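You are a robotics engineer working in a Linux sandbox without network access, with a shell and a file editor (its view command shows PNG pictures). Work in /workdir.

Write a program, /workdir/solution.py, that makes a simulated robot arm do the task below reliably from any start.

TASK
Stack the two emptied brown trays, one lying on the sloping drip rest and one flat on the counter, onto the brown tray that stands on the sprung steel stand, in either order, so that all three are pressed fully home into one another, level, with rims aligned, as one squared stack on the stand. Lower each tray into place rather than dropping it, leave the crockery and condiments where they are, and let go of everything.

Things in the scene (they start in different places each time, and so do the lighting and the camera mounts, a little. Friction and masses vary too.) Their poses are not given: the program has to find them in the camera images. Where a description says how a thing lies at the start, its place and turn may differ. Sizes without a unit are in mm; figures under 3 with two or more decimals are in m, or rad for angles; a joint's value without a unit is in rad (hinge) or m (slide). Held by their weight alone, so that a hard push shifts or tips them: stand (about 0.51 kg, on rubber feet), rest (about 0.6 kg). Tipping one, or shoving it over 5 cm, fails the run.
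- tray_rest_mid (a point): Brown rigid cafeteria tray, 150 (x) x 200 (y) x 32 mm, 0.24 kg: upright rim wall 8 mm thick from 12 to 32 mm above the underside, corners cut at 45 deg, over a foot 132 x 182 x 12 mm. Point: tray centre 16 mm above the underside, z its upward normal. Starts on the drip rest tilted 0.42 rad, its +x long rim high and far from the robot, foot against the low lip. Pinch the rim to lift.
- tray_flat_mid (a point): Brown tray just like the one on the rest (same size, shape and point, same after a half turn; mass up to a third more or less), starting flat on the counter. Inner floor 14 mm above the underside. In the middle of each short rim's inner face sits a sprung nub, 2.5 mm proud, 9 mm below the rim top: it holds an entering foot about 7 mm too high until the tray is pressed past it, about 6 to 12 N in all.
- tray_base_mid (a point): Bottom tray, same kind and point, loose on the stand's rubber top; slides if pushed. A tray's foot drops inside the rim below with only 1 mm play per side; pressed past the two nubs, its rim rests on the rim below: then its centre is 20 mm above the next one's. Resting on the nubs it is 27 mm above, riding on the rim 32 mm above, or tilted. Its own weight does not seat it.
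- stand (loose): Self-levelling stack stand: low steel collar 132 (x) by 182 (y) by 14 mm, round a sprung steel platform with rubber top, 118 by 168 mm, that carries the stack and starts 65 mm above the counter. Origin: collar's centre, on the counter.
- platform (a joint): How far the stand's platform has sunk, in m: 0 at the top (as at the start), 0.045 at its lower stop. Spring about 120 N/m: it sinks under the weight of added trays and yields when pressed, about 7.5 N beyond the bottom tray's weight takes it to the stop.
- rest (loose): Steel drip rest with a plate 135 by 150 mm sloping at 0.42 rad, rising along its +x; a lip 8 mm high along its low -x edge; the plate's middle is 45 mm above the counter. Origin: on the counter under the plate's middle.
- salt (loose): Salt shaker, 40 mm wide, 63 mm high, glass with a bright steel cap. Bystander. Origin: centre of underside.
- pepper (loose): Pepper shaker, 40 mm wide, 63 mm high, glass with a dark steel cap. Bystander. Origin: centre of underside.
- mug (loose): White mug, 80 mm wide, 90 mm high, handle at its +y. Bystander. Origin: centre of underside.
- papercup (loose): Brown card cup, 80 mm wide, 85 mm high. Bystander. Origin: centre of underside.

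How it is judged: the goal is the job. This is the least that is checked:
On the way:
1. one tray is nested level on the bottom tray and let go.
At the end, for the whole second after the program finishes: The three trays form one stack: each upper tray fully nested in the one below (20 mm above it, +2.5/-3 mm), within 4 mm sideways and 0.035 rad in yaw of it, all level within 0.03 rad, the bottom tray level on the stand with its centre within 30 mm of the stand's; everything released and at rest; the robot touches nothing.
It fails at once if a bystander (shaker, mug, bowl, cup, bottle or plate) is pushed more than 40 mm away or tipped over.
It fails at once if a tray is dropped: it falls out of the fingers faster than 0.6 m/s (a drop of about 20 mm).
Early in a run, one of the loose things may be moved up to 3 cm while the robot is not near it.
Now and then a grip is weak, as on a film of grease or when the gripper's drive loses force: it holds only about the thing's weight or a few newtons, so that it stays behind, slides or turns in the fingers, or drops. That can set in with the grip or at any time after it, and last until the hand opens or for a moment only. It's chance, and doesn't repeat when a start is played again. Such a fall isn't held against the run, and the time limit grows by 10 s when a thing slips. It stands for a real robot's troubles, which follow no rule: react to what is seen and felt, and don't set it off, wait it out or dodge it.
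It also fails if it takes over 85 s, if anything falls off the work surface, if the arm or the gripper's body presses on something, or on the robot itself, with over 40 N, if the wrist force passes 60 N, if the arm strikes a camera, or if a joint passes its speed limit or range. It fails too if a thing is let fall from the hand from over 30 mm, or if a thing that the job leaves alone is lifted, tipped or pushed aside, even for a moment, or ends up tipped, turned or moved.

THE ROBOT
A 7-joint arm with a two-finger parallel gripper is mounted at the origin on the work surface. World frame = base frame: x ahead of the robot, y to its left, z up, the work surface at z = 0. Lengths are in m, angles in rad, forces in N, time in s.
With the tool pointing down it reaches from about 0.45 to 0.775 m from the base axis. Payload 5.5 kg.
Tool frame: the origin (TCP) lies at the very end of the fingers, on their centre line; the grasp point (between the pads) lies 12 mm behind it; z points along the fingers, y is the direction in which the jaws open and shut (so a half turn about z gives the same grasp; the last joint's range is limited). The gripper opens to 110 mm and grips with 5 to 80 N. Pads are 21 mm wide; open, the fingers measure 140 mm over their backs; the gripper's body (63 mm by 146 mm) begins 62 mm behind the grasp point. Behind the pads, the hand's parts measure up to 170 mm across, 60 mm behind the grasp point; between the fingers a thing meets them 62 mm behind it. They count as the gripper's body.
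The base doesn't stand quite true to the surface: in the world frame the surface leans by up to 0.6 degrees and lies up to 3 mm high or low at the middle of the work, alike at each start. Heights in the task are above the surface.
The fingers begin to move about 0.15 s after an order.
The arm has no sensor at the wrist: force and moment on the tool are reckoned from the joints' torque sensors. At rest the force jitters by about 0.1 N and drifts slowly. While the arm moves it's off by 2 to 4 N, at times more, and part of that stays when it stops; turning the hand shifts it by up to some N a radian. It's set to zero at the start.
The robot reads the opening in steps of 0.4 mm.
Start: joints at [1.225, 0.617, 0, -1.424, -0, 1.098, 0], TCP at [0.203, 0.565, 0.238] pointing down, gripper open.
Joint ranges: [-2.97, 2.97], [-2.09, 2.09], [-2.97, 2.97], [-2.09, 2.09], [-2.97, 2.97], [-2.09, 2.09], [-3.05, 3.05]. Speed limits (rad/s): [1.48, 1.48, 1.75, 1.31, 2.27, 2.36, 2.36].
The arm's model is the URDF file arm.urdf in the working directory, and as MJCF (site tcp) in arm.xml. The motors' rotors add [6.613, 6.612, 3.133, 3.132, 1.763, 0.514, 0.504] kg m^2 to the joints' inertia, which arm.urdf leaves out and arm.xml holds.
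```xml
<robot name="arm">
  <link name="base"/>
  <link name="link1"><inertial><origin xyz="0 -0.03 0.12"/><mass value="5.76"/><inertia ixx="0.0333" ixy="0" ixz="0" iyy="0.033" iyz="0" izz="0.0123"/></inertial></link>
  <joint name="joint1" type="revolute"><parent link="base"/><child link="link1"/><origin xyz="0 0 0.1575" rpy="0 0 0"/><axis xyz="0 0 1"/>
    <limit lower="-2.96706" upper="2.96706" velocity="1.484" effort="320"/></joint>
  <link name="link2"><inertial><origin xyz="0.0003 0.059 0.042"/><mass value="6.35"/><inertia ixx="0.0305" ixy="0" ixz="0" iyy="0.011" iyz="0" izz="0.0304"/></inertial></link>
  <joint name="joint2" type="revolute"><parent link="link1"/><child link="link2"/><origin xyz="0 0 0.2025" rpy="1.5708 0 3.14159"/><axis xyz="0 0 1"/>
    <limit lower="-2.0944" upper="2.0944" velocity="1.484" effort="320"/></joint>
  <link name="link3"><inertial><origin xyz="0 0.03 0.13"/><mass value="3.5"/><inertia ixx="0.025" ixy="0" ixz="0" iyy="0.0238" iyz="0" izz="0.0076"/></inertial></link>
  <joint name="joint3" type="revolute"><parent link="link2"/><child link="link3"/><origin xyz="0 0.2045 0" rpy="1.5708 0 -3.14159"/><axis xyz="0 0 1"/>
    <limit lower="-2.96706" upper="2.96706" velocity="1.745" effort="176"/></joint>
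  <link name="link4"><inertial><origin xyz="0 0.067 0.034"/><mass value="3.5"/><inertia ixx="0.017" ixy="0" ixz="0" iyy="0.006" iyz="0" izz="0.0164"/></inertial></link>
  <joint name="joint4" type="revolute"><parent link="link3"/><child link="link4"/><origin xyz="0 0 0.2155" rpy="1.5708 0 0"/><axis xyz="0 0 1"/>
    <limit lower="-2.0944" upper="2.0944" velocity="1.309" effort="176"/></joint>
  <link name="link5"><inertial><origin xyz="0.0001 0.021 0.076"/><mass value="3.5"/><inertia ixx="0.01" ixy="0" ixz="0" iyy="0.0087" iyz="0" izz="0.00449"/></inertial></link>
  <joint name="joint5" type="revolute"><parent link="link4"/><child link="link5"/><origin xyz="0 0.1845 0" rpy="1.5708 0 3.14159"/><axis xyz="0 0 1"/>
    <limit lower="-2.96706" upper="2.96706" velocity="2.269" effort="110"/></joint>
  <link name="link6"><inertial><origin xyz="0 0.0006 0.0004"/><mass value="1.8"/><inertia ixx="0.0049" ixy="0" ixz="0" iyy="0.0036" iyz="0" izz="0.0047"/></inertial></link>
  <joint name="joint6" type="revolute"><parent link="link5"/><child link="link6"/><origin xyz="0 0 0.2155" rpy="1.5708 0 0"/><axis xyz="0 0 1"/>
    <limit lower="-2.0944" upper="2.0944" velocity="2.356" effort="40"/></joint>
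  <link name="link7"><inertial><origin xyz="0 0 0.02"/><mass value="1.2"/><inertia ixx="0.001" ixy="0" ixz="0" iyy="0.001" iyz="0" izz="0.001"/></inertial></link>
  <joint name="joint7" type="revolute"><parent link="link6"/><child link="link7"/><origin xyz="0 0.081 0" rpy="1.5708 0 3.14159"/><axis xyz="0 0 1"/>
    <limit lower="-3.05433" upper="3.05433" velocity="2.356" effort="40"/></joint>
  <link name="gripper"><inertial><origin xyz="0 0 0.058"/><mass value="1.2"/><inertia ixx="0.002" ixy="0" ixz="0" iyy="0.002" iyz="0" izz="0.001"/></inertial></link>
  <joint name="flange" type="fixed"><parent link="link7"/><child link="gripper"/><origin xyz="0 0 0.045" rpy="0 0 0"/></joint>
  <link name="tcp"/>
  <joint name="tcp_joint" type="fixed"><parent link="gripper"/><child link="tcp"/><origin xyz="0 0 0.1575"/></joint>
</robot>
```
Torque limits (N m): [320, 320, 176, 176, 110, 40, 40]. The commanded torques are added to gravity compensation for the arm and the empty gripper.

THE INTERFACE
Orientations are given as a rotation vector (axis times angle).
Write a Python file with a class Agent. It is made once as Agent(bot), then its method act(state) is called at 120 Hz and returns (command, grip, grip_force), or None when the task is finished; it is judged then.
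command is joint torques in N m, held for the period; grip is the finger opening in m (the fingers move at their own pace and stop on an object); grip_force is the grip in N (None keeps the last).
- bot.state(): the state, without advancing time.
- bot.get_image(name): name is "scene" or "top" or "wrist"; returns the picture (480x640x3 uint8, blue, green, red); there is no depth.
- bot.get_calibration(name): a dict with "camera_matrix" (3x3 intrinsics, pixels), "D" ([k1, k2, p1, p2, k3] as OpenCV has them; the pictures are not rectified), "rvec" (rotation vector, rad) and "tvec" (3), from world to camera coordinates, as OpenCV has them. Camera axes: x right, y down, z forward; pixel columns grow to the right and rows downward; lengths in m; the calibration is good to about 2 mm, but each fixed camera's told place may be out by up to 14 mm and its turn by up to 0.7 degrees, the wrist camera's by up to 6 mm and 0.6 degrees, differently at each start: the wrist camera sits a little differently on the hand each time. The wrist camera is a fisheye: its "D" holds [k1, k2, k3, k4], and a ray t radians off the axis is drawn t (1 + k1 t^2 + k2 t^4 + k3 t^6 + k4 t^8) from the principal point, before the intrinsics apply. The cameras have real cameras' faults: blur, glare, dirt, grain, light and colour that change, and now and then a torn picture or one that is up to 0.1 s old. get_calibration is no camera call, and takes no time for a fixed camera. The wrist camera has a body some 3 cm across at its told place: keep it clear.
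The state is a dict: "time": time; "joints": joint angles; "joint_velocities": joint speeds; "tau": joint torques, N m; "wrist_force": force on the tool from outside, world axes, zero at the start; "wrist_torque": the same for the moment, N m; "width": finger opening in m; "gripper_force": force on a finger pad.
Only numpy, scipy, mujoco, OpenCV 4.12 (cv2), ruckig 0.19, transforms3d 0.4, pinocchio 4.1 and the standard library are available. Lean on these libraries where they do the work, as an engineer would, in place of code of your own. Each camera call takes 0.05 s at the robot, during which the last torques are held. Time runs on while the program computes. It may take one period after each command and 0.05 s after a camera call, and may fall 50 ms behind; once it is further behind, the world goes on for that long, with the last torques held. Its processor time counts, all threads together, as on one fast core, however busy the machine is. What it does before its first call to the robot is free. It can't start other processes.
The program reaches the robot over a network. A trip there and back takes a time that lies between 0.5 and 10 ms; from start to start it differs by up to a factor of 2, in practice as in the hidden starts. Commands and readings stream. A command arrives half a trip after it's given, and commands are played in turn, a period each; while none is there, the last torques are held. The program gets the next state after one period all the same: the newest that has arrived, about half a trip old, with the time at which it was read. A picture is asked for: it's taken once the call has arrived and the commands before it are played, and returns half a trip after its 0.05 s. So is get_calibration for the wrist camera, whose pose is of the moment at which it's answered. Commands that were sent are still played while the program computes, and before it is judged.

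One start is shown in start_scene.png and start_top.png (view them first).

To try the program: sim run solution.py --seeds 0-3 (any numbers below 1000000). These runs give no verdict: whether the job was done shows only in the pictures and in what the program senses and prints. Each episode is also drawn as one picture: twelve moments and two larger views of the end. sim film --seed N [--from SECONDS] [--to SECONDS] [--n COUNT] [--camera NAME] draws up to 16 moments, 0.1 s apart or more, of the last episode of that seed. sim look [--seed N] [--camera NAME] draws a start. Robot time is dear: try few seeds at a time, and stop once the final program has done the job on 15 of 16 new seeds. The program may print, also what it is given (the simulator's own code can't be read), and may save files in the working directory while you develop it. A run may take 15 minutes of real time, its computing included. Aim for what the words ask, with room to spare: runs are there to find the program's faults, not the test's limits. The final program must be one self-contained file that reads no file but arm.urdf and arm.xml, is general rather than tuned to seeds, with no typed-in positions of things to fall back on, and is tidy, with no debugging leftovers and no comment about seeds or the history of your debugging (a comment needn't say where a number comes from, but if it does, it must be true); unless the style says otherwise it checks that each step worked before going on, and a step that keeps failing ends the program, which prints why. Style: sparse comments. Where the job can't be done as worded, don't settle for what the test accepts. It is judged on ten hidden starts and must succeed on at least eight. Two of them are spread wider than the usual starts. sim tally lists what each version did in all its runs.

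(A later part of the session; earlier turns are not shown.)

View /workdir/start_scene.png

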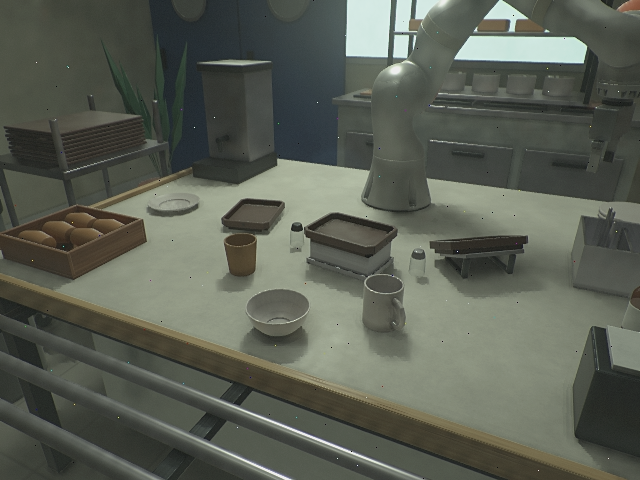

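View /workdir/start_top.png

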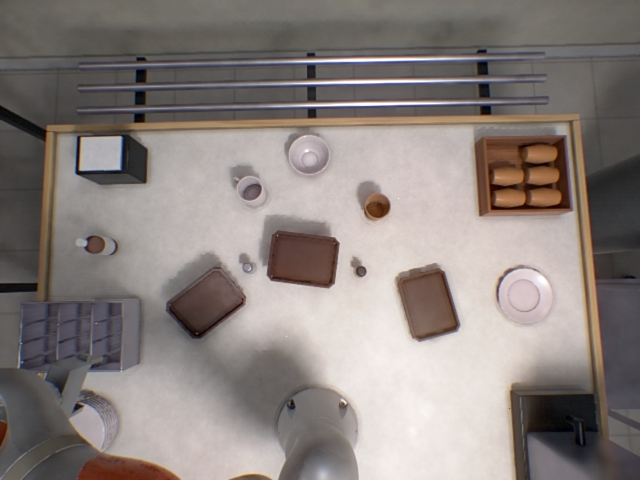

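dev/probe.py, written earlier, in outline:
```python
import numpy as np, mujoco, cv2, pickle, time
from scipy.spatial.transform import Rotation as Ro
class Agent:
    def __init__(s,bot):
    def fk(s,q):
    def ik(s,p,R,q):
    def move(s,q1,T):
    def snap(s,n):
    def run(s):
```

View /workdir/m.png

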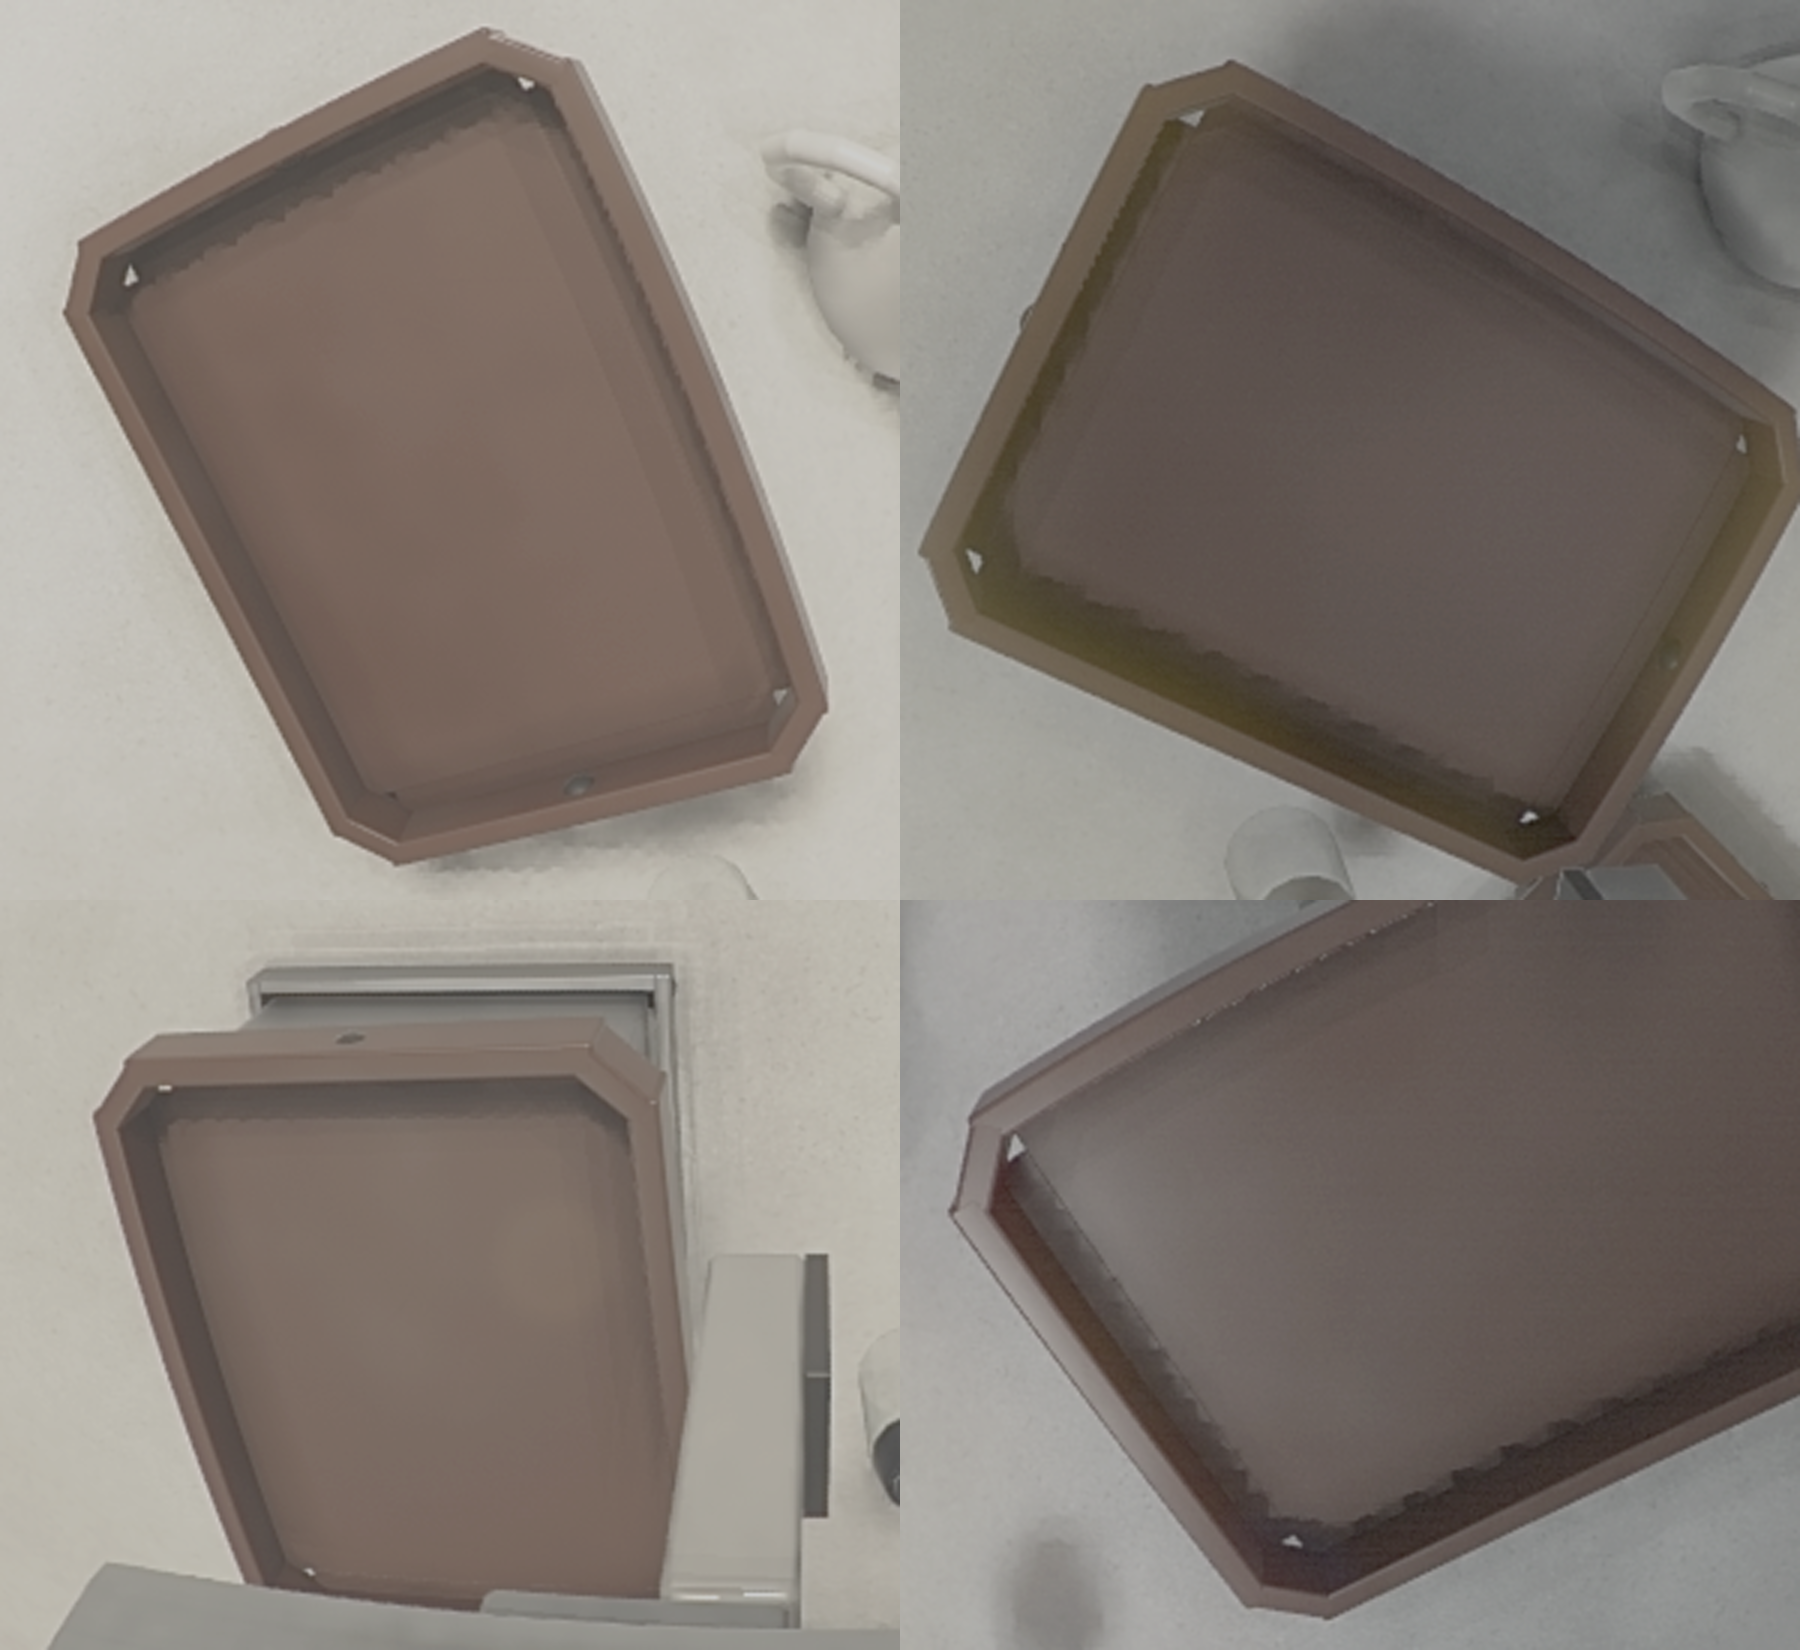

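```bash
cd /workdir; cat > dev/p1.py <<'E'
"""Stack two trays onto the tray on the sprung stand.

Poses are 4x4 matrices. A tray's frame sits in the middle of its underside, y along its length.
Long-running steps are generators that yield once per control period.
"""
import cv2
import mujoco
import numpy as np
from scipy.interpolate import CubicSpline
from scipy.optimize import least_squares

cv2.setNumThreads(1)
inv, norm = np.linalg.inv, np.linalg.norm

DT = 1 / 120
HALF_X, HALF_Y, CORNER, WALL = 0.075, 0.100, 0.013, 0.008
RIM_LOW, FLOOR, RIM_TOP = 0.012, 0.014, 0.032
NESTED, ON_NUBS = 0.020, 0.027
TRAY_WEIGHT = 0.24 * 9.81
STAND_TOP, STAND_TRAVEL, STAND_SPRING, STAND_FULL_LOAD = 0.065, 0.045, 120.0, 7.5
REST_SLOPE, REST_HEIGHT = 0.42, 0.045
#CONST


def pose(p=(0, 0, 0), r=(0, 0, 0)):
    T = np.eye(4)
    T[:3, :3] = cv2.Rodrigues(np.array(r, float))[0]
    T[:3, 3] = p
    return T


def up(z):
    return pose((0, 0, z))


def spin(angle):
    return pose(r=(0, 0, angle))


def apply(T, points):
    return points @ T[:3, :3].T + T[:3, 3]


def rotvec(T):
    return cv2.Rodrigues(np.ascontiguousarray(T[:3, :3]))[0].ravel()


def tilt(T):
    return np.arccos(np.clip(T[2, 2], -1, 1))


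def yaw(T):
    return np.arctan2(-T[0, 1], T[1, 1])


def level(T, z):
    return pose((T[0, 3], T[1, 3], z), (0, 0, yaw(T)))


def rim_outline():
    """The rim's eight corners, and points along its sides with their directions."""
    a, b, c = HALF_X, HALF_Y, CORNER
    half = np.array([(a, c - b, 0), (a, b - c, 0), (a - c, b, 0), (c - a, b, 0)])
    corners = np.vstack([half, -half]) + (0, 0, RIM_TOP)
    points, along = [], []
    for p, q in zip(corners, np.roll(corners, -1, 0)):
        length = norm(q - p)
        for s in np.linspace(0.006, length - 0.006, int(length / 0.005)):
            points.append(p + (q - p) * s / length)
            along.append((q - p) / length)
    return corners, np.array(points), np.array(along)


CORNERS, RIM, ALONG = rim_outline()
OUTWARD = np.cross(ALONG, (0, 0, 1))


def gap(A, B):
    """Largest distance between like corners of two tray poses."""
    return min(norm(apply(A, CORNERS) - apply(B @ spin(a), CORNERS), axis=1).max() for a in (0, np.pi))


def tray_box(T):
    return T @ up(RIM_TOP / 2), np.array([HALF_X + 0.004, HALF_Y + 0.004, RIM_TOP / 2])


class View:
    """A picture, its camera's pose, and the boxes (pose, half sizes) that block the sight."""

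    def __init__(self, image, calibration, camera, tool=None, boxes=()):
        self.K = np.array(calibration["camera_matrix"], float)
        self.D = np.array(calibration["D"], float)
        self.camera, self.tool, self.boxes = camera, tool, list(boxes)
        image = image.astype(np.float32)
        self.grey = cv2.cvtColor(image, cv2.COLOR_BGR2GRAY)
        b, g, r = cv2.split(cv2.log(cv2.GaussianBlur(image, (0, 0), 1.0) + 6))
        red = r - (b + g) / 2
        few = np.s_[120:360:6, 80:560:6]
        counter = g[few] >= np.percentile(g[few], 70)
        red = np.clip((red - np.median(red[few][counter]) - 0.03) / 0.14, 0, 1)
        dark = np.clip((np.median(g[few][counter]) - g - 0.1) / 0.6, 0, 1)
        self.brown = 0.6 * red + 0.4 * dark

    def project(self, points):
        local = apply(inv(self.camera), points)[:, None]
        model = cv2 if self.tool is None else cv2.fisheye
        return model.projectPoints(local, np.zeros(3), np.zeros(3), self.K, self.D)[0][:, 0]

    def rays(self, pixels):
        flat = cv2.fisheye.undistortPoints(pixels[:, None], self.K, self.D)[:, 0]
        rays = np.c_[flat, np.ones(len(flat))]
        return rays / norm(rays, axis=1, keepdims=True)

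    def sees(self, points, pixels):
        seen = np.all((pixels > 5) & (pixels < (634, 474)), axis=1)
        seen &= apply(inv(self.camera), points)[:, 2] > 0.02
        for T, half in self.boxes:
            eye = apply(inv(T), self.camera[:3, 3])
            ray = apply(inv(T), points) - eye + 1e-12
            a, b = (-half - eye) / ray, (half - eye) / ray
            enter, leave = np.minimum(a, b).max(1), np.maximum(a, b).min(1)
            seen &= (enter > leave) | (enter > 1) | (leave < 0)
        return seen

    def edges(self, tray, reach):
        """Search within `reach` pixels for the tray's silhouette.

        Returns (model points, their directions, measured rays) and the number of points in sight.
        """
        eye = apply(inv(tray), self.camera[:3, 3])
        points = RIM.copy()
        points[np.sum((eye - RIM) * OUTWARD, 1) > 0, 2] = RIM_LOW
        world = apply(tray, points)
        pixels = self.project(world)
        seen = self.sees(world, pixels)
        if seen.sum() < 15:
            return None, 0
        points, along, pixels = points[seen], ALONG[seen], pixels[seen]
        tangent = self.project(apply(tray, points + 1e-3 * along)) - pixels
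        normal = tangent[:, ::-1] * (-1, 1) / norm(tangent, axis=1, keepdims=True)
        fine = reach <= 3
        step = 0.5 if fine else 1.0
        offsets = np.arange(-reach - 4 * step, reach + 4.5 * step, step)
        grid = pixels[:, None] + normal[:, None] * offsets[:, None]
        across = (normal[:, ::-1] * (1, -1))[:, None]
        profile = np.mean([sample(self.grey if fine else self.brown, grid + k * across) for k in (-2, -1, 0, 1, 2)], 0)
        slope = profile[:, 4:] + profile[:, 3:-1] - profile[:, 1:-3] - profile[:, :-4]
        slope = slope if fine else -slope
        nearness = 1 - 0.3 * (offsets[4:-4] / reach) ** 2
        best = np.argmax(slope[:, 2:-2] * nearness, 1) + 2
        before, peak, after = (slope[np.arange(len(best)), best + k] for k in (-1, 0, 1))
        found = (peak > (8 if fine else 0.12)) & (peak >= before) & (peak >= after)
        if found.sum() < 12:
            return None, 0
        shift = offsets[best + 2] + step * (after - before) / (2 * (2 * peak - before - after) + 1e-9)
        pixels = (pixels + normal * shift[:, None])[found]
        return (points[found], along[found], self.rays(pixels)), seen.sum()

    def plan(self, layer, centre, cells, z):
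        """`layer` as seen on the level plane z: a map indexed [x, y], and each cell's place."""
        def grid(n):
            ticks = ((np.arange(n) + 0.5) / n - 0.5) * cells * CELL
            return np.stack(np.meshgrid(centre[0] + ticks, centre[1] + ticks, [z], indexing="ij"), -1)[:, :, 0]
        n = cells // 4
        pixels = self.project(grid(n).reshape(-1, 3)).reshape(n, n, 2)
        return sample(layer, cv2.resize(pixels, (cells, cells))), grid(cells)

    def candidates(self, centre, radius, z, count):
        """The likeliest level trays with their underside at z, by matching the outline."""
        brown, places = self.plan(self.brown, centre, 4 * int((radius + 0.14) / CELL / 2), z + RIM_TOP)
        x, y = np.mgrid[-28:29, -28:29] * CELL
        angles = np.arange(0, np.pi, np.pi / 30)
        scores = []
        for i, a in enumerate(angles):
            out = np.maximum(abs(x * np.cos(a) + y * np.sin(a)) - HALF_X, abs(y * np.cos(a) - x * np.sin(a)) - HALF_Y)
            parts = out < 0, (out < 0) & (out > -0.015), (out > 0) & (out < 0.015)
            kernel = sum(w * part / part.sum() for w, part in zip((0.4, 0.6, -1), parts))
            scores.append(cv2.filter2D(brown, -1, kernel.astype(np.float32)))
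            if i % 3 == 2:
                yield
        score, turn = np.max(scores, 0), np.argmax(scores, 0)
        span = norm(places[..., :2], axis=2)
        score[(span < 0.3) | (span > 0.9) | (places[..., 0] < 0.1)] = 0
        score[norm(places[..., :2] - centre[:2], axis=2) > radius] = 0
        found = []
        while len(found) < count and score.max() > 0.15:
            cell = np.unravel_index(score.argmax(), score.shape)
            found.append(pose((*places[cell][:2], z), (0, 0, angles[turn[cell]])))
            score[norm(places - places[cell], axis=2) < 0.13] = 0
        return found


def sample(layer, pixels):
    return cv2.remap(layer, pixels.astype(np.float32), None, cv2.INTER_LINEAR, borderMode=cv2.BORDER_REPLICATE)


def misfit(view, camera, tray, edges):
    """Pixels between each measured ray and its edge of the model."""
    points, along, rays = edges
    T = inv(tray) @ camera
    planes = np.cross(points - T[:3, 3], along)
    return view.K[0, 0] * np.sum(planes * (rays @ T[:3, :3].T), 1) / norm(planes, axis=1)


def fit_tray(view, guess, slack, pivot=None, reaches=(30, 16, 8, 3, 2)):
    """Fit a tray that may differ from `guess` by about `slack` along and about the axes of `pivot`.

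    Returns the pose and the share of its visible outline that the picture bears out.
    """
    pivot = guess if pivot is None else pivot
    lever, slack = inv(pivot) @ guess, np.array(slack)

    def tray(x):
        return pivot @ pose(*(x * slack).reshape(2, 3)) @ lever

    x = np.zeros(6)
    for reach in reaches:
        edges, in_sight = view.edges(tray(x), reach)
        if edges is None:
            return guess, 0.0
        scale = max(reach / 5, 0.5)

        def residuals(x):
            return np.r_[soften(misfit(view, view.camera, tray(x), edges) / scale), x]

        x = least_squares(residuals, x, max_nfev=8, xtol=1e-3, ftol=1e-3).x
        yield
    return tray(x), np.sum(abs(misfit(view, view.camera, tray(x), edges)) < 0.9) / in_sight


def soften(r):
    """Residuals whose squares sum to the Cauchy loss."""
    return np.sign(r) * np.sqrt(np.log1p(r * r))


def fit_mount(mount, sightings):
    """Adjust the wrist camera's mount so that all views of each tray agree.

    `sightings` is a list of (tray, views). Returns the mount, the trays and the median misfit.
    """
    data = [(i, view, view.edges(seen, 2)[0]) for i, (_, views) in enumerate(sightings) for view, seen in views]
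    slack = np.repeat((0.004, 0.007), 3)

    def unpack(x):
        steps = [pose(*s.reshape(2, 3)) for s in x[1:].reshape(-1, 6) * slack]
        return mount @ steps[0], [tray @ step for (tray, _), step in zip(sightings, steps[1:])]

    def errors(x):
        new, trays = unpack(x)
        return np.concatenate([misfit(view, view.tool @ new, trays[i], edges) for i, view, edges in data]) - x[0]*BIAS

    x = np.zeros(7 + 6 * len(sightings))
    for scale in (5.0, 0.5):
        x = least_squares(lambda x: np.r_[soften(errors(x) / scale), x], x, max_nfev=30, ftol=1e-5).x
        yield
    print('bias',x[0]*BIAS)
    return *unpack(x), np.median(abs(errors(x)))
BIAS=1
CELL=.005
E
cat > dev/b.py <<'E'
import pickle,glob,sys,time
sys.path.insert(0,'dev'); from probe import Agent as PA
from p1 import *
import p1
np.set_printoptions(precision=4,suppress=True,linewidth=170)
A=PA(None)
def run(g):
    try:
        while 1: next(g)
    except StopIteration as e: return e.value
def FK(q):
    a,b,_=A.fk(q);T=np.eye(4);T[:3,:3]=b;T[:3,3]=a;return T
cam=lambda c:inv(pose(c['tvec'],c['rvec']))
for k,f in enumerate(sorted(glob.glob('d/probe*'))):
    ims,log=pickle.load(open(f,'rb'))
    t=time.time(); v=View(ims[0][1],ims[0][2],cam(ims[0][2])); print(time.time()-t)
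    C=run(v.candidates(np.array([.3,0]),.75,.04,3)); print(time.time()-t,[(c[:2,3],yaw(c)) for c in C])
    mount=inv(FK(ims[2][4]))@cam(ims[2][2]); S=[[] for c in C]; out=[]
    for n,im,c,q,q2,t in ims[3:]:
        T=FK(q);w=.11 if t<5 else .03
        B=[(T@pose((0,s*(w/2+.008),-.037)),np.array([.016,.014,.042])) for s in(-1,1)]+[(T@up(-.09),np.array([.036,.09,.02]))]
        v=View(im,c,T@mount,T,B); im=im.copy()
        for i,c in enumerate(C):
            H=[level(c,0),level(c,.065),level(c,.045)@pose(r=(0,.42,0)),level(c,.045)@pose(r=(0,-.42,0))]
            t=time.time();F=[run(fit_tray(v,h,[.02]*3+[.1]*3)) for h in H];t=time.time()-t
            b,s=max(F,key=lambda a:a[1]); e,n=v.edges(b,2)
            if s>.5 and n>50:
                print(i,np.array([a[1] for a in F]).round(2),n,b[:3,3],round(tilt(b),3),round(yaw(b),4),round(t,3)); S[i].append((v,b))
                r=misfit(v,v.camera,b,e); ch=abs(e[1][:,0]*e[1][:,1])>.1; print('    chamfer',np.median(r[ch]),np.median(abs(r)))
                for p,rr in zip(v.project(apply(b,e[0])),r): cv2.circle(im,tuple(p.round().astype(int)),1,(0,255,0) if abs(rr)<.9 else (0,0,255),-1)
        out.append(im)
    for p1.BIAS in (0,1):
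        t=time.time();m,tr,e=run(fit_mount(mount,[(s[0][1],s) for s in S if s]));D=inv(mount)@m
        print(time.time()-t,D[:3,3],rotvec(D),e,[(a[:3,3],a[:3,2]) for a in tr])
    out+=[cv2.cvtColor((v.brown*255).astype('u1'),8),cv2.cvtColor((View(ims[0][1],ims[0][2],None).brown*255).astype('u1'),8)]
    cv2.imwrite(f'm{k}.png',np.vstack([np.hstack(out[i:i+3]) for i in(0,3,6)]))
E
OMP_NUM_THREADS=1 python3 dev/b.py
```

View /workdir/m1.png

```text
0.010728597640991211
0.2424297332763672 [(array([ 0.4525, -0.0875]), np.float64(3.036872898470133)), (array([ 0.3775, -0.4275]), np.float64(1.6755160819145563)), (array([0.5425, 0.3275]), np.float64(2.722713633111154))]
2 [0.66 0.9  0.9  0.6 ] 128 [0.5339 0.3187 0.0459] 0.432 2.626 0.078
    chamfer -1.854187819859582 0.06284507234052523
2 [0.9  0.92 0.88 0.53] 84 [0.534  0.3181 0.0384] 0.397 2.622 0.069
    chamfer -1.6268042978436144 0.08872227598105183
0 [0.5  0.76 0.53 0.42] 100 [ 0.4332 -0.0788  0.0647] 0.072 3.0113 0.078
    chamfer 0.30727844852030844 0.12231393737924898
1 [0.95 0.92 0.68 0.56] 60 [ 0.3668 -0.4341 -0.0017] 0.053 1.6762 0.066
    chamfer -0.8320771279296019 0.02180087618431424
1 [0.91 0.91 0.91 0.91] 101 [ 0.3702 -0.4353 -0.0026] 0.003 1.6885 0.06
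    chamfer -1.9400944338062478 0.02376190083893437
bias 0.0
0.09647297859191895 [-0.0006 -0.0069 -0.0033] [-0.0083 -0.0082 -0.0057] 0.07736427185908135 [(array([ 0.4371, -0.0835,  0.0638]), array([-0.0754,  0.0035,  0.9971])), (array([ 0.3765, -0.4353, -0.0024]), array([ 0.0074, -0.02  ,  0.9998])), (array([0.5359, 0.3246, 0.0466]), array([-0.3562,  0.2051,  0.9116]))]
bias -0.034174564096329685
0.10193848609924316 [-0.0006 -0.0069 -0.0032] [-0.0079 -0.0078 -0.0058] 0.07689611056440507 [(array([ 0.4371, -0.0836,  0.0638]), array([-0.0751,  0.0035,  0.9972])), (array([ 0.3766, -0.4354, -0.0024]), array([ 0.0073, -0.0194,  0.9998])), (array([0.536 , 0.3246, 0.0466]), array([-0.3566,  0.205 ,  0.9115]))]
0.0032913684844970703
0.2153017520904541 [(array([0.5325, 0.3025]), np.float64(0.10471975511965977)), (array([0.4125, 0.0625]), np.float64(1.5707963267948966)), (array([ 0.5425, -0.3525]), np.float64(2.9321531433504733))]
0 [0.89 0.87 0.88 0.9 ] 120 [0.5359 0.283  0.0672] 0.007 0.1534 0.072
    chamfer nan 0.06730752552395691
0 [0.91 0.91 0.41 0.39] 98 [0.5356 0.2807 0.0678] 0.01 0.1519 0.077
    chamfer -2.209787253191676 0.060217156175425814
1 [0.88 0.44 0.58 0.9 ] 128 [0.4332 0.0385 0.0003] 0.017 1.4948 0.073
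    chamfer -0.5445673929524054 0.13827891927953256
1 [0.89 0.34 0.   0.89] 93 [ 0.4392  0.052  -0.0085] 0.06 1.4862 0.053
    chamfer 1.4565654819869411 0.05566760379293353
2 [0.91 0.36 0.89 0.52] 75 [ 0.5606 -0.376   0.0355] 0.375 2.9997 0.076
    chamfer -0.013873807486627877 0.026811208722238206
2 [0.8  0.4  0.8  0.44] 99 [ 0.5591 -0.3733  0.0342] 0.394 3.0006 0.083
    chamfer nan 0.05717460822946133
bias 0.0
0.12144255638122559 [ 0.0058 -0.0099 -0.0025] [-0.0128 -0.0073  0.0004] 0.186885140582942 [(array([0.5425, 0.2841, 0.0674]), array([ 0.007 , -0.0013,  1.    ])), (array([0.4375, 0.0441, 0.0014]), array([-0.0103,  0.0114,  0.9999])), (array([ 0.5622, -0.381 ,  0.0351]), array([-0.3872,  0.0311,  0.9215]))]
bias -0.8665104684938904
0.13329148292541504 [ 0.0046 -0.0102 -0.0009] [-0.0142 -0.0036  0.0009] 0.10725635540089057 [(array([0.5423, 0.2838, 0.0677]), array([0.0044, 0.0029, 1.    ])), (array([0.4386, 0.0436, 0.0022]), array([-0.0136,  0.0149,  0.9998])), (array([ 0.5616, -0.3806,  0.0355]), array([-0.384 ,  0.0292,  0.9229]))]
numpy/_core/fromnumeric.py:3860: RuntimeWarning: Mean of empty slice.
  return _methods._mean(a, axis=axis, dtype=dtype,
numpy/_core/_methods.py:144: RuntimeWarning: invalid value encountered in scalar divide
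  ret = ret.dtype.type(ret / rcount)
```

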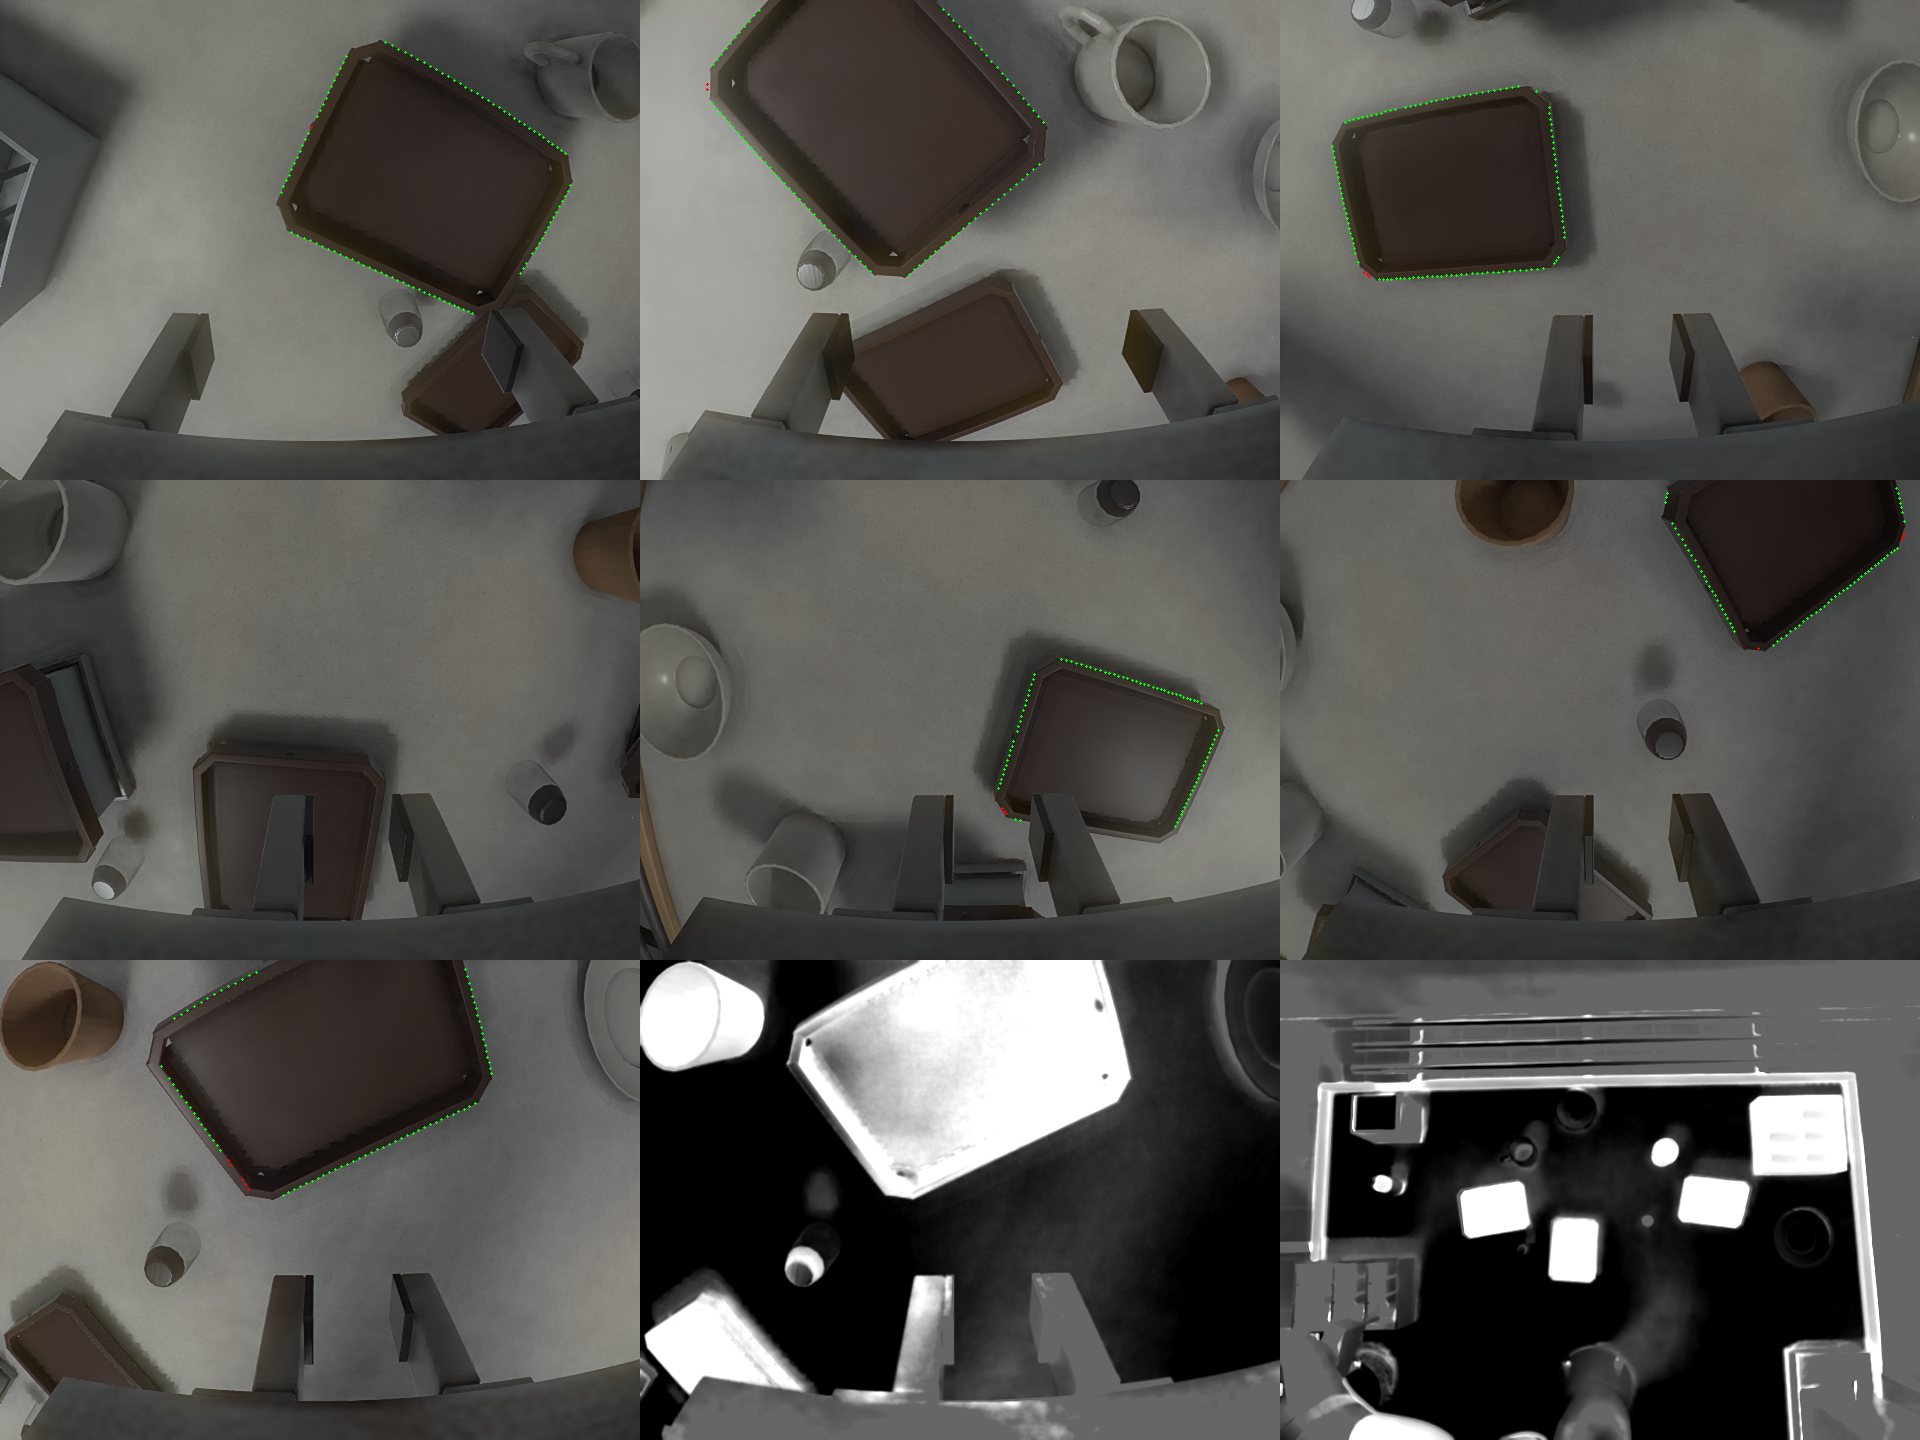

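```bash
cd /workdir; python3 - <<'E'
s=open('dev/p1.py').read()
s=s.replace("0.075, 0.100, 0.013,","0.075, 0.100, 0.0155,")
s=s.replace("np.linspace(0.006, length - 0.006, int(length / 0.005))","np.linspace(0.005, length - 0.005, 3 + int(length / 0.007))")
a=s.index("    def edges(self"); b=s.index("        world = apply(tray, points)")
s=s[:a]+'''    def edges(self, tray, reach, inner=False):
        """Search within `reach` pixels for the tray's silhouette, or for its rim's inner edge."""
        points = RIM - WALL * OUTWARD * inner
        if not inner:
            eye = apply(inv(tray), self.camera[:3, 3])
            points[np.sum((eye - RIM) * OUTWARD, 1) > 0, 2] = RIM_LOW
'''+s[b:]
s=s.replace('''        seen = self.sees(world, pixels)
        if seen.sum() < 15:
            return None, 0
''','''        seen = np.flatnonzero(self.sees(world, pixels))
        if len(seen) < 15:
            return None
''').replace("            return None, 0\n","            return None\n")
s=s.replace("slope = slope if fine else -slope","slope = abs(slope) if inner else slope if fine else -slope")
s=s.replace("(8 if fine","(5 if fine")
s=s.replace("return (points[found], along[found], self.rays(pixels)), seen.sum()","return Edges(seen[found], points[found], self.rays(pixels), len(seen))")
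s=s.replace("OUTWARD = np.cross(ALONG, (0, 0, 1))\n","OUTWARD = np.cross(ALONG, (0, 0, 1))\nEdges = namedtuple(\"Edges\", \"ids points rays in_sight\")\n")
s=s.replace("import cv2\n","from collections import namedtuple\n\nimport cv2\n",1)
a=s.index("def misfit"); b=s.index("def soften")
s=s[:a]+'''def misfit(view, camera, tray, edges):
    """Pixels between each measured ray and its edge of the model."""
    T = inv(tray) @ camera
    planes = np.cross(edges.points - T[:3, 3], ALONG[edges.ids])
    return view.K[0, 0] * np.sum(planes * (edges.rays @ T[:3, :3].T), 1) / norm(planes, axis=1)


def support(view, tray):
    """How much of the tray's visible rim the picture bears out, from 0 to 1."""
    total = 0.0
    for inner, weight, width in ((False, 0.7, 0.7), (True, 0.3, 1.5)):
        edges = view.edges(tray, 2, inner)
        if edges is not None:
            total += weight * np.exp(-(misfit(view, view.camera, tray, edges) / width) ** 2).sum() / edges.in_sight
    return total


def fit_tray(view, guess, slack, pivot=None, reaches=(30, 14, 6)):
    """Fit a tray that may differ from `guess` by about `slack` along and about the axes of `pivot`.

    Returns the pose and its support.
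    """
    pivot = guess if pivot is None else pivot
    lever = inv(pivot) @ guess

    def tray(x):
        return pivot @ pose(*(x * slack).reshape(2, 3)) @ lever

    def solve(x, edges, scale):
        if edges is None:
            return x
        return least_squares(lambda x: np.r_[soften(misfit(view, view.camera, tray(x), edges) / scale), x],
                             x, max_nfev=8, ftol=1e-3).x

    def refine(x, reaches):
        for reach in reaches:
            x = solve(x, view.edges(tray(x), reach), max(reach / 5, 0.5))
            yield
        return x, support(view, tray(x))

    x, score = yield from refine(np.zeros(6), (*reaches, 3, 2))
    # Glare can blend a rim into the counter, so that its inner edge is taken for the silhouette.
    for side in ((1, 0, 0), (0, 1, 0), (-1, 0, 0), (0, -1, 0), (1, 1, 0), (1, -1, 0), (-1, 1, 0), (-1, -1, 0)):
        edges = view.edges(tray(x), 8)
        if edges is None or not 0.25 < score < 0.82:
            break
        moved = (OUTWARD[edges.ids] @ side > 0.9)[:, None]
        points = np.where(moved, (RIM - WALL * OUTWARD)[edges.ids], edges.points)
        other, other_score = yield from refine(solve(x, edges._replace(points=points), 8.0), (3, 2))
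        if other_score > score + 0.02:
            x, score = other, other_score
    return tray(x), score


'''+s[b:]
s=s.replace("view.edges(seen, 2)[0]","view.edges(seen, 2)")
open('dev/p1.py','w').write(s)
s=open('dev/b.py').read()
s=s.replace("e,n=v.edges(b,2)","e=v.edges(b,2);n=e.in_sight if e else 0").replace("e[1][:,0]*e[1][:,1]","ALONG[e.ids,0]*ALONG[e.ids,1]").replace("e[0]","e.points").replace("np.median(abs(r)))","np.median(abs(r)),'inner',np.percentile(misfit(v,v.camera,b,v.edges(b,2,True)),[20,50,80]))")
open('dev/b.py','w').write(s)
E
OMP_NUM_THREADS=1 python3 dev/b.py
```

```text
0.007584333419799805
0.24058747291564941 [(array([ 0.4525, -0.0875]), np.float64(3.036872898470133)), (array([ 0.3775, -0.4275]), np.float64(1.6755160819145563)), (array([0.5425, 0.3275]), np.float64(2.722713633111154))]
2 [0.81 0.82 0.83 0.43] 118 [0.5338 0.3187 0.0456] 0.431 2.6257 0.421
    chamfer -0.16267613735920156 0.09413773737447619 inner [0.3575 0.6204 1.1642]
2 [0.8  0.83 0.81 0.4 ] 75 [0.5341 0.3182 0.0388] 0.4 2.6226 0.387
    chamfer -0.10081313709477388 0.11591195451720443 inner [-0.0967  0.3978  0.529 ]
0 [0.22 0.7  0.53 0.34] 98 [ 0.4271 -0.0749  0.0549] 0.007 3.0137 0.399
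    chamfer -0.21376759429015843 0.11422989047353432 inner [0.0947 0.4967 1.0786]
1 [0.79 0.68 0.6  0.27] 53 [ 0.3696 -0.4332  0.0016] 0.03 1.6823 0.429
    chamfer -0.04260474998948931 0.02704991990258097 inner [0.9009 1.4453 1.6306]
1 [0.86 0.86 0.85 0.85] 93 [ 0.3704 -0.4352 -0.0024] 0.005 1.6882 0.069
    chamfer 0.04403705342784128 0.048560496249267206 inner [0.2967 0.8542 1.4915]
bias 0.0
0.07856941223144531 [-0.0001 -0.0056 -0.0037] [-0.0058 -0.0083 -0.006 ] 0.08328122821116889 [(array([ 0.4308, -0.0796,  0.055 ]), array([-0.009 ,  0.0034,  1.    ])), (array([ 0.3763, -0.4355, -0.0017]), array([ 0.0033, -0.018 ,  0.9998])), (array([0.5359, 0.3241, 0.0471]), array([-0.3559,  0.2033,  0.9122]))]
bias -0.08301881461640458
0.07861542701721191 [-0.0002 -0.0056 -0.0035] [-0.0051 -0.0075 -0.0061] 0.07883971876270962 [(array([ 0.4308, -0.0798,  0.0551]), array([-0.0082,  0.0037,  1.    ])), (array([ 0.3765, -0.4357, -0.0016]), array([ 0.0031, -0.0167,  0.9999])), (array([0.5361, 0.3241, 0.0471]), array([-0.3568,  0.2031,  0.9119]))]
0.003398418426513672
0.21874618530273438 [(array([0.5325, 0.3025]), np.float64(0.10471975511965977)), (array([0.4125, 0.0625]), np.float64(1.5707963267948966)), (array([ 0.5425, -0.3525]), np.float64(2.9321531433504733))]
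0 [0.76 0.76 0.78 0.79] 108 [0.5358 0.2829 0.067 ] 0.0 0.153 0.513
    chamfer -0.2907445012984908 0.11749653643525831 inner [0.3001 0.9686 1.464 ]
0 [0.68 0.75 0.44 0.65] 90 [0.5356 0.2808 0.0677] 0.009 0.1519 0.506
    chamfer -0.21476025858838177 0.08815976856965103 inner [0.8558 1.1059 1.5347]
1 [0.73 0.22 0.23 0.63] 118 [0.4332 0.0384 0.0001] 0.018 1.4949 0.281
    chamfer -0.17747388932527708 0.15022819820021183 inner [0.5078 0.8361 1.1485]
1 [0.75 0.3  0.   0.5 ] 86 [0.4416 0.0503 0.0028] 0.056 1.4885 0.337
    chamfer -0.07285786823138059 0.10165491715754225 inner [0.4131 0.4956 0.9642]
2 [0.72 0.3  0.87 0.37] 72 [ 0.563  -0.3706  0.0428] 0.413 3.0029 0.448
    chamfer -0.07497736886539644 0.030216007372318034 inner [0.1234 0.5522 1.0261]
2 [0.44 0.59 0.63 0.4 ] 91 [ 0.559  -0.3735  0.0341] 0.4 3.0 0.509
    chamfer -0.2918667248670104 0.10925591401060183 inner [0.1234 0.626  0.8453]
bias 0.0
0.25577235221862793 [ 0.0047 -0.0096 -0.0036] [-0.0128 -0.0038  0.0011] 0.22909717678380498 [(array([0.5426, 0.2842, 0.0685]), array([ 0.0035, -0.0019,  1.    ])), (array([0.4378, 0.044 , 0.0025]), array([-0.0219,  0.0138,  0.9997])), (array([ 0.5628, -0.3781,  0.0388]), array([-0.4021,  0.0484,  0.9143]))]
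bias -0.692447007395229
0.13528680801391602 [ 0.0037 -0.0081 -0.0017] [-0.0083 -0.0009  0.0022] 0.17911613727840536 [(array([0.5422, 0.2837, 0.0684]), array([0.002 , 0.0005, 1.    ])), (array([0.4388, 0.0438, 0.0028]), array([-0.025 ,  0.0095,  0.9996])), (array([ 0.5624, -0.3771,  0.0398]), array([-0.4023,  0.0575,  0.9137]))]
```

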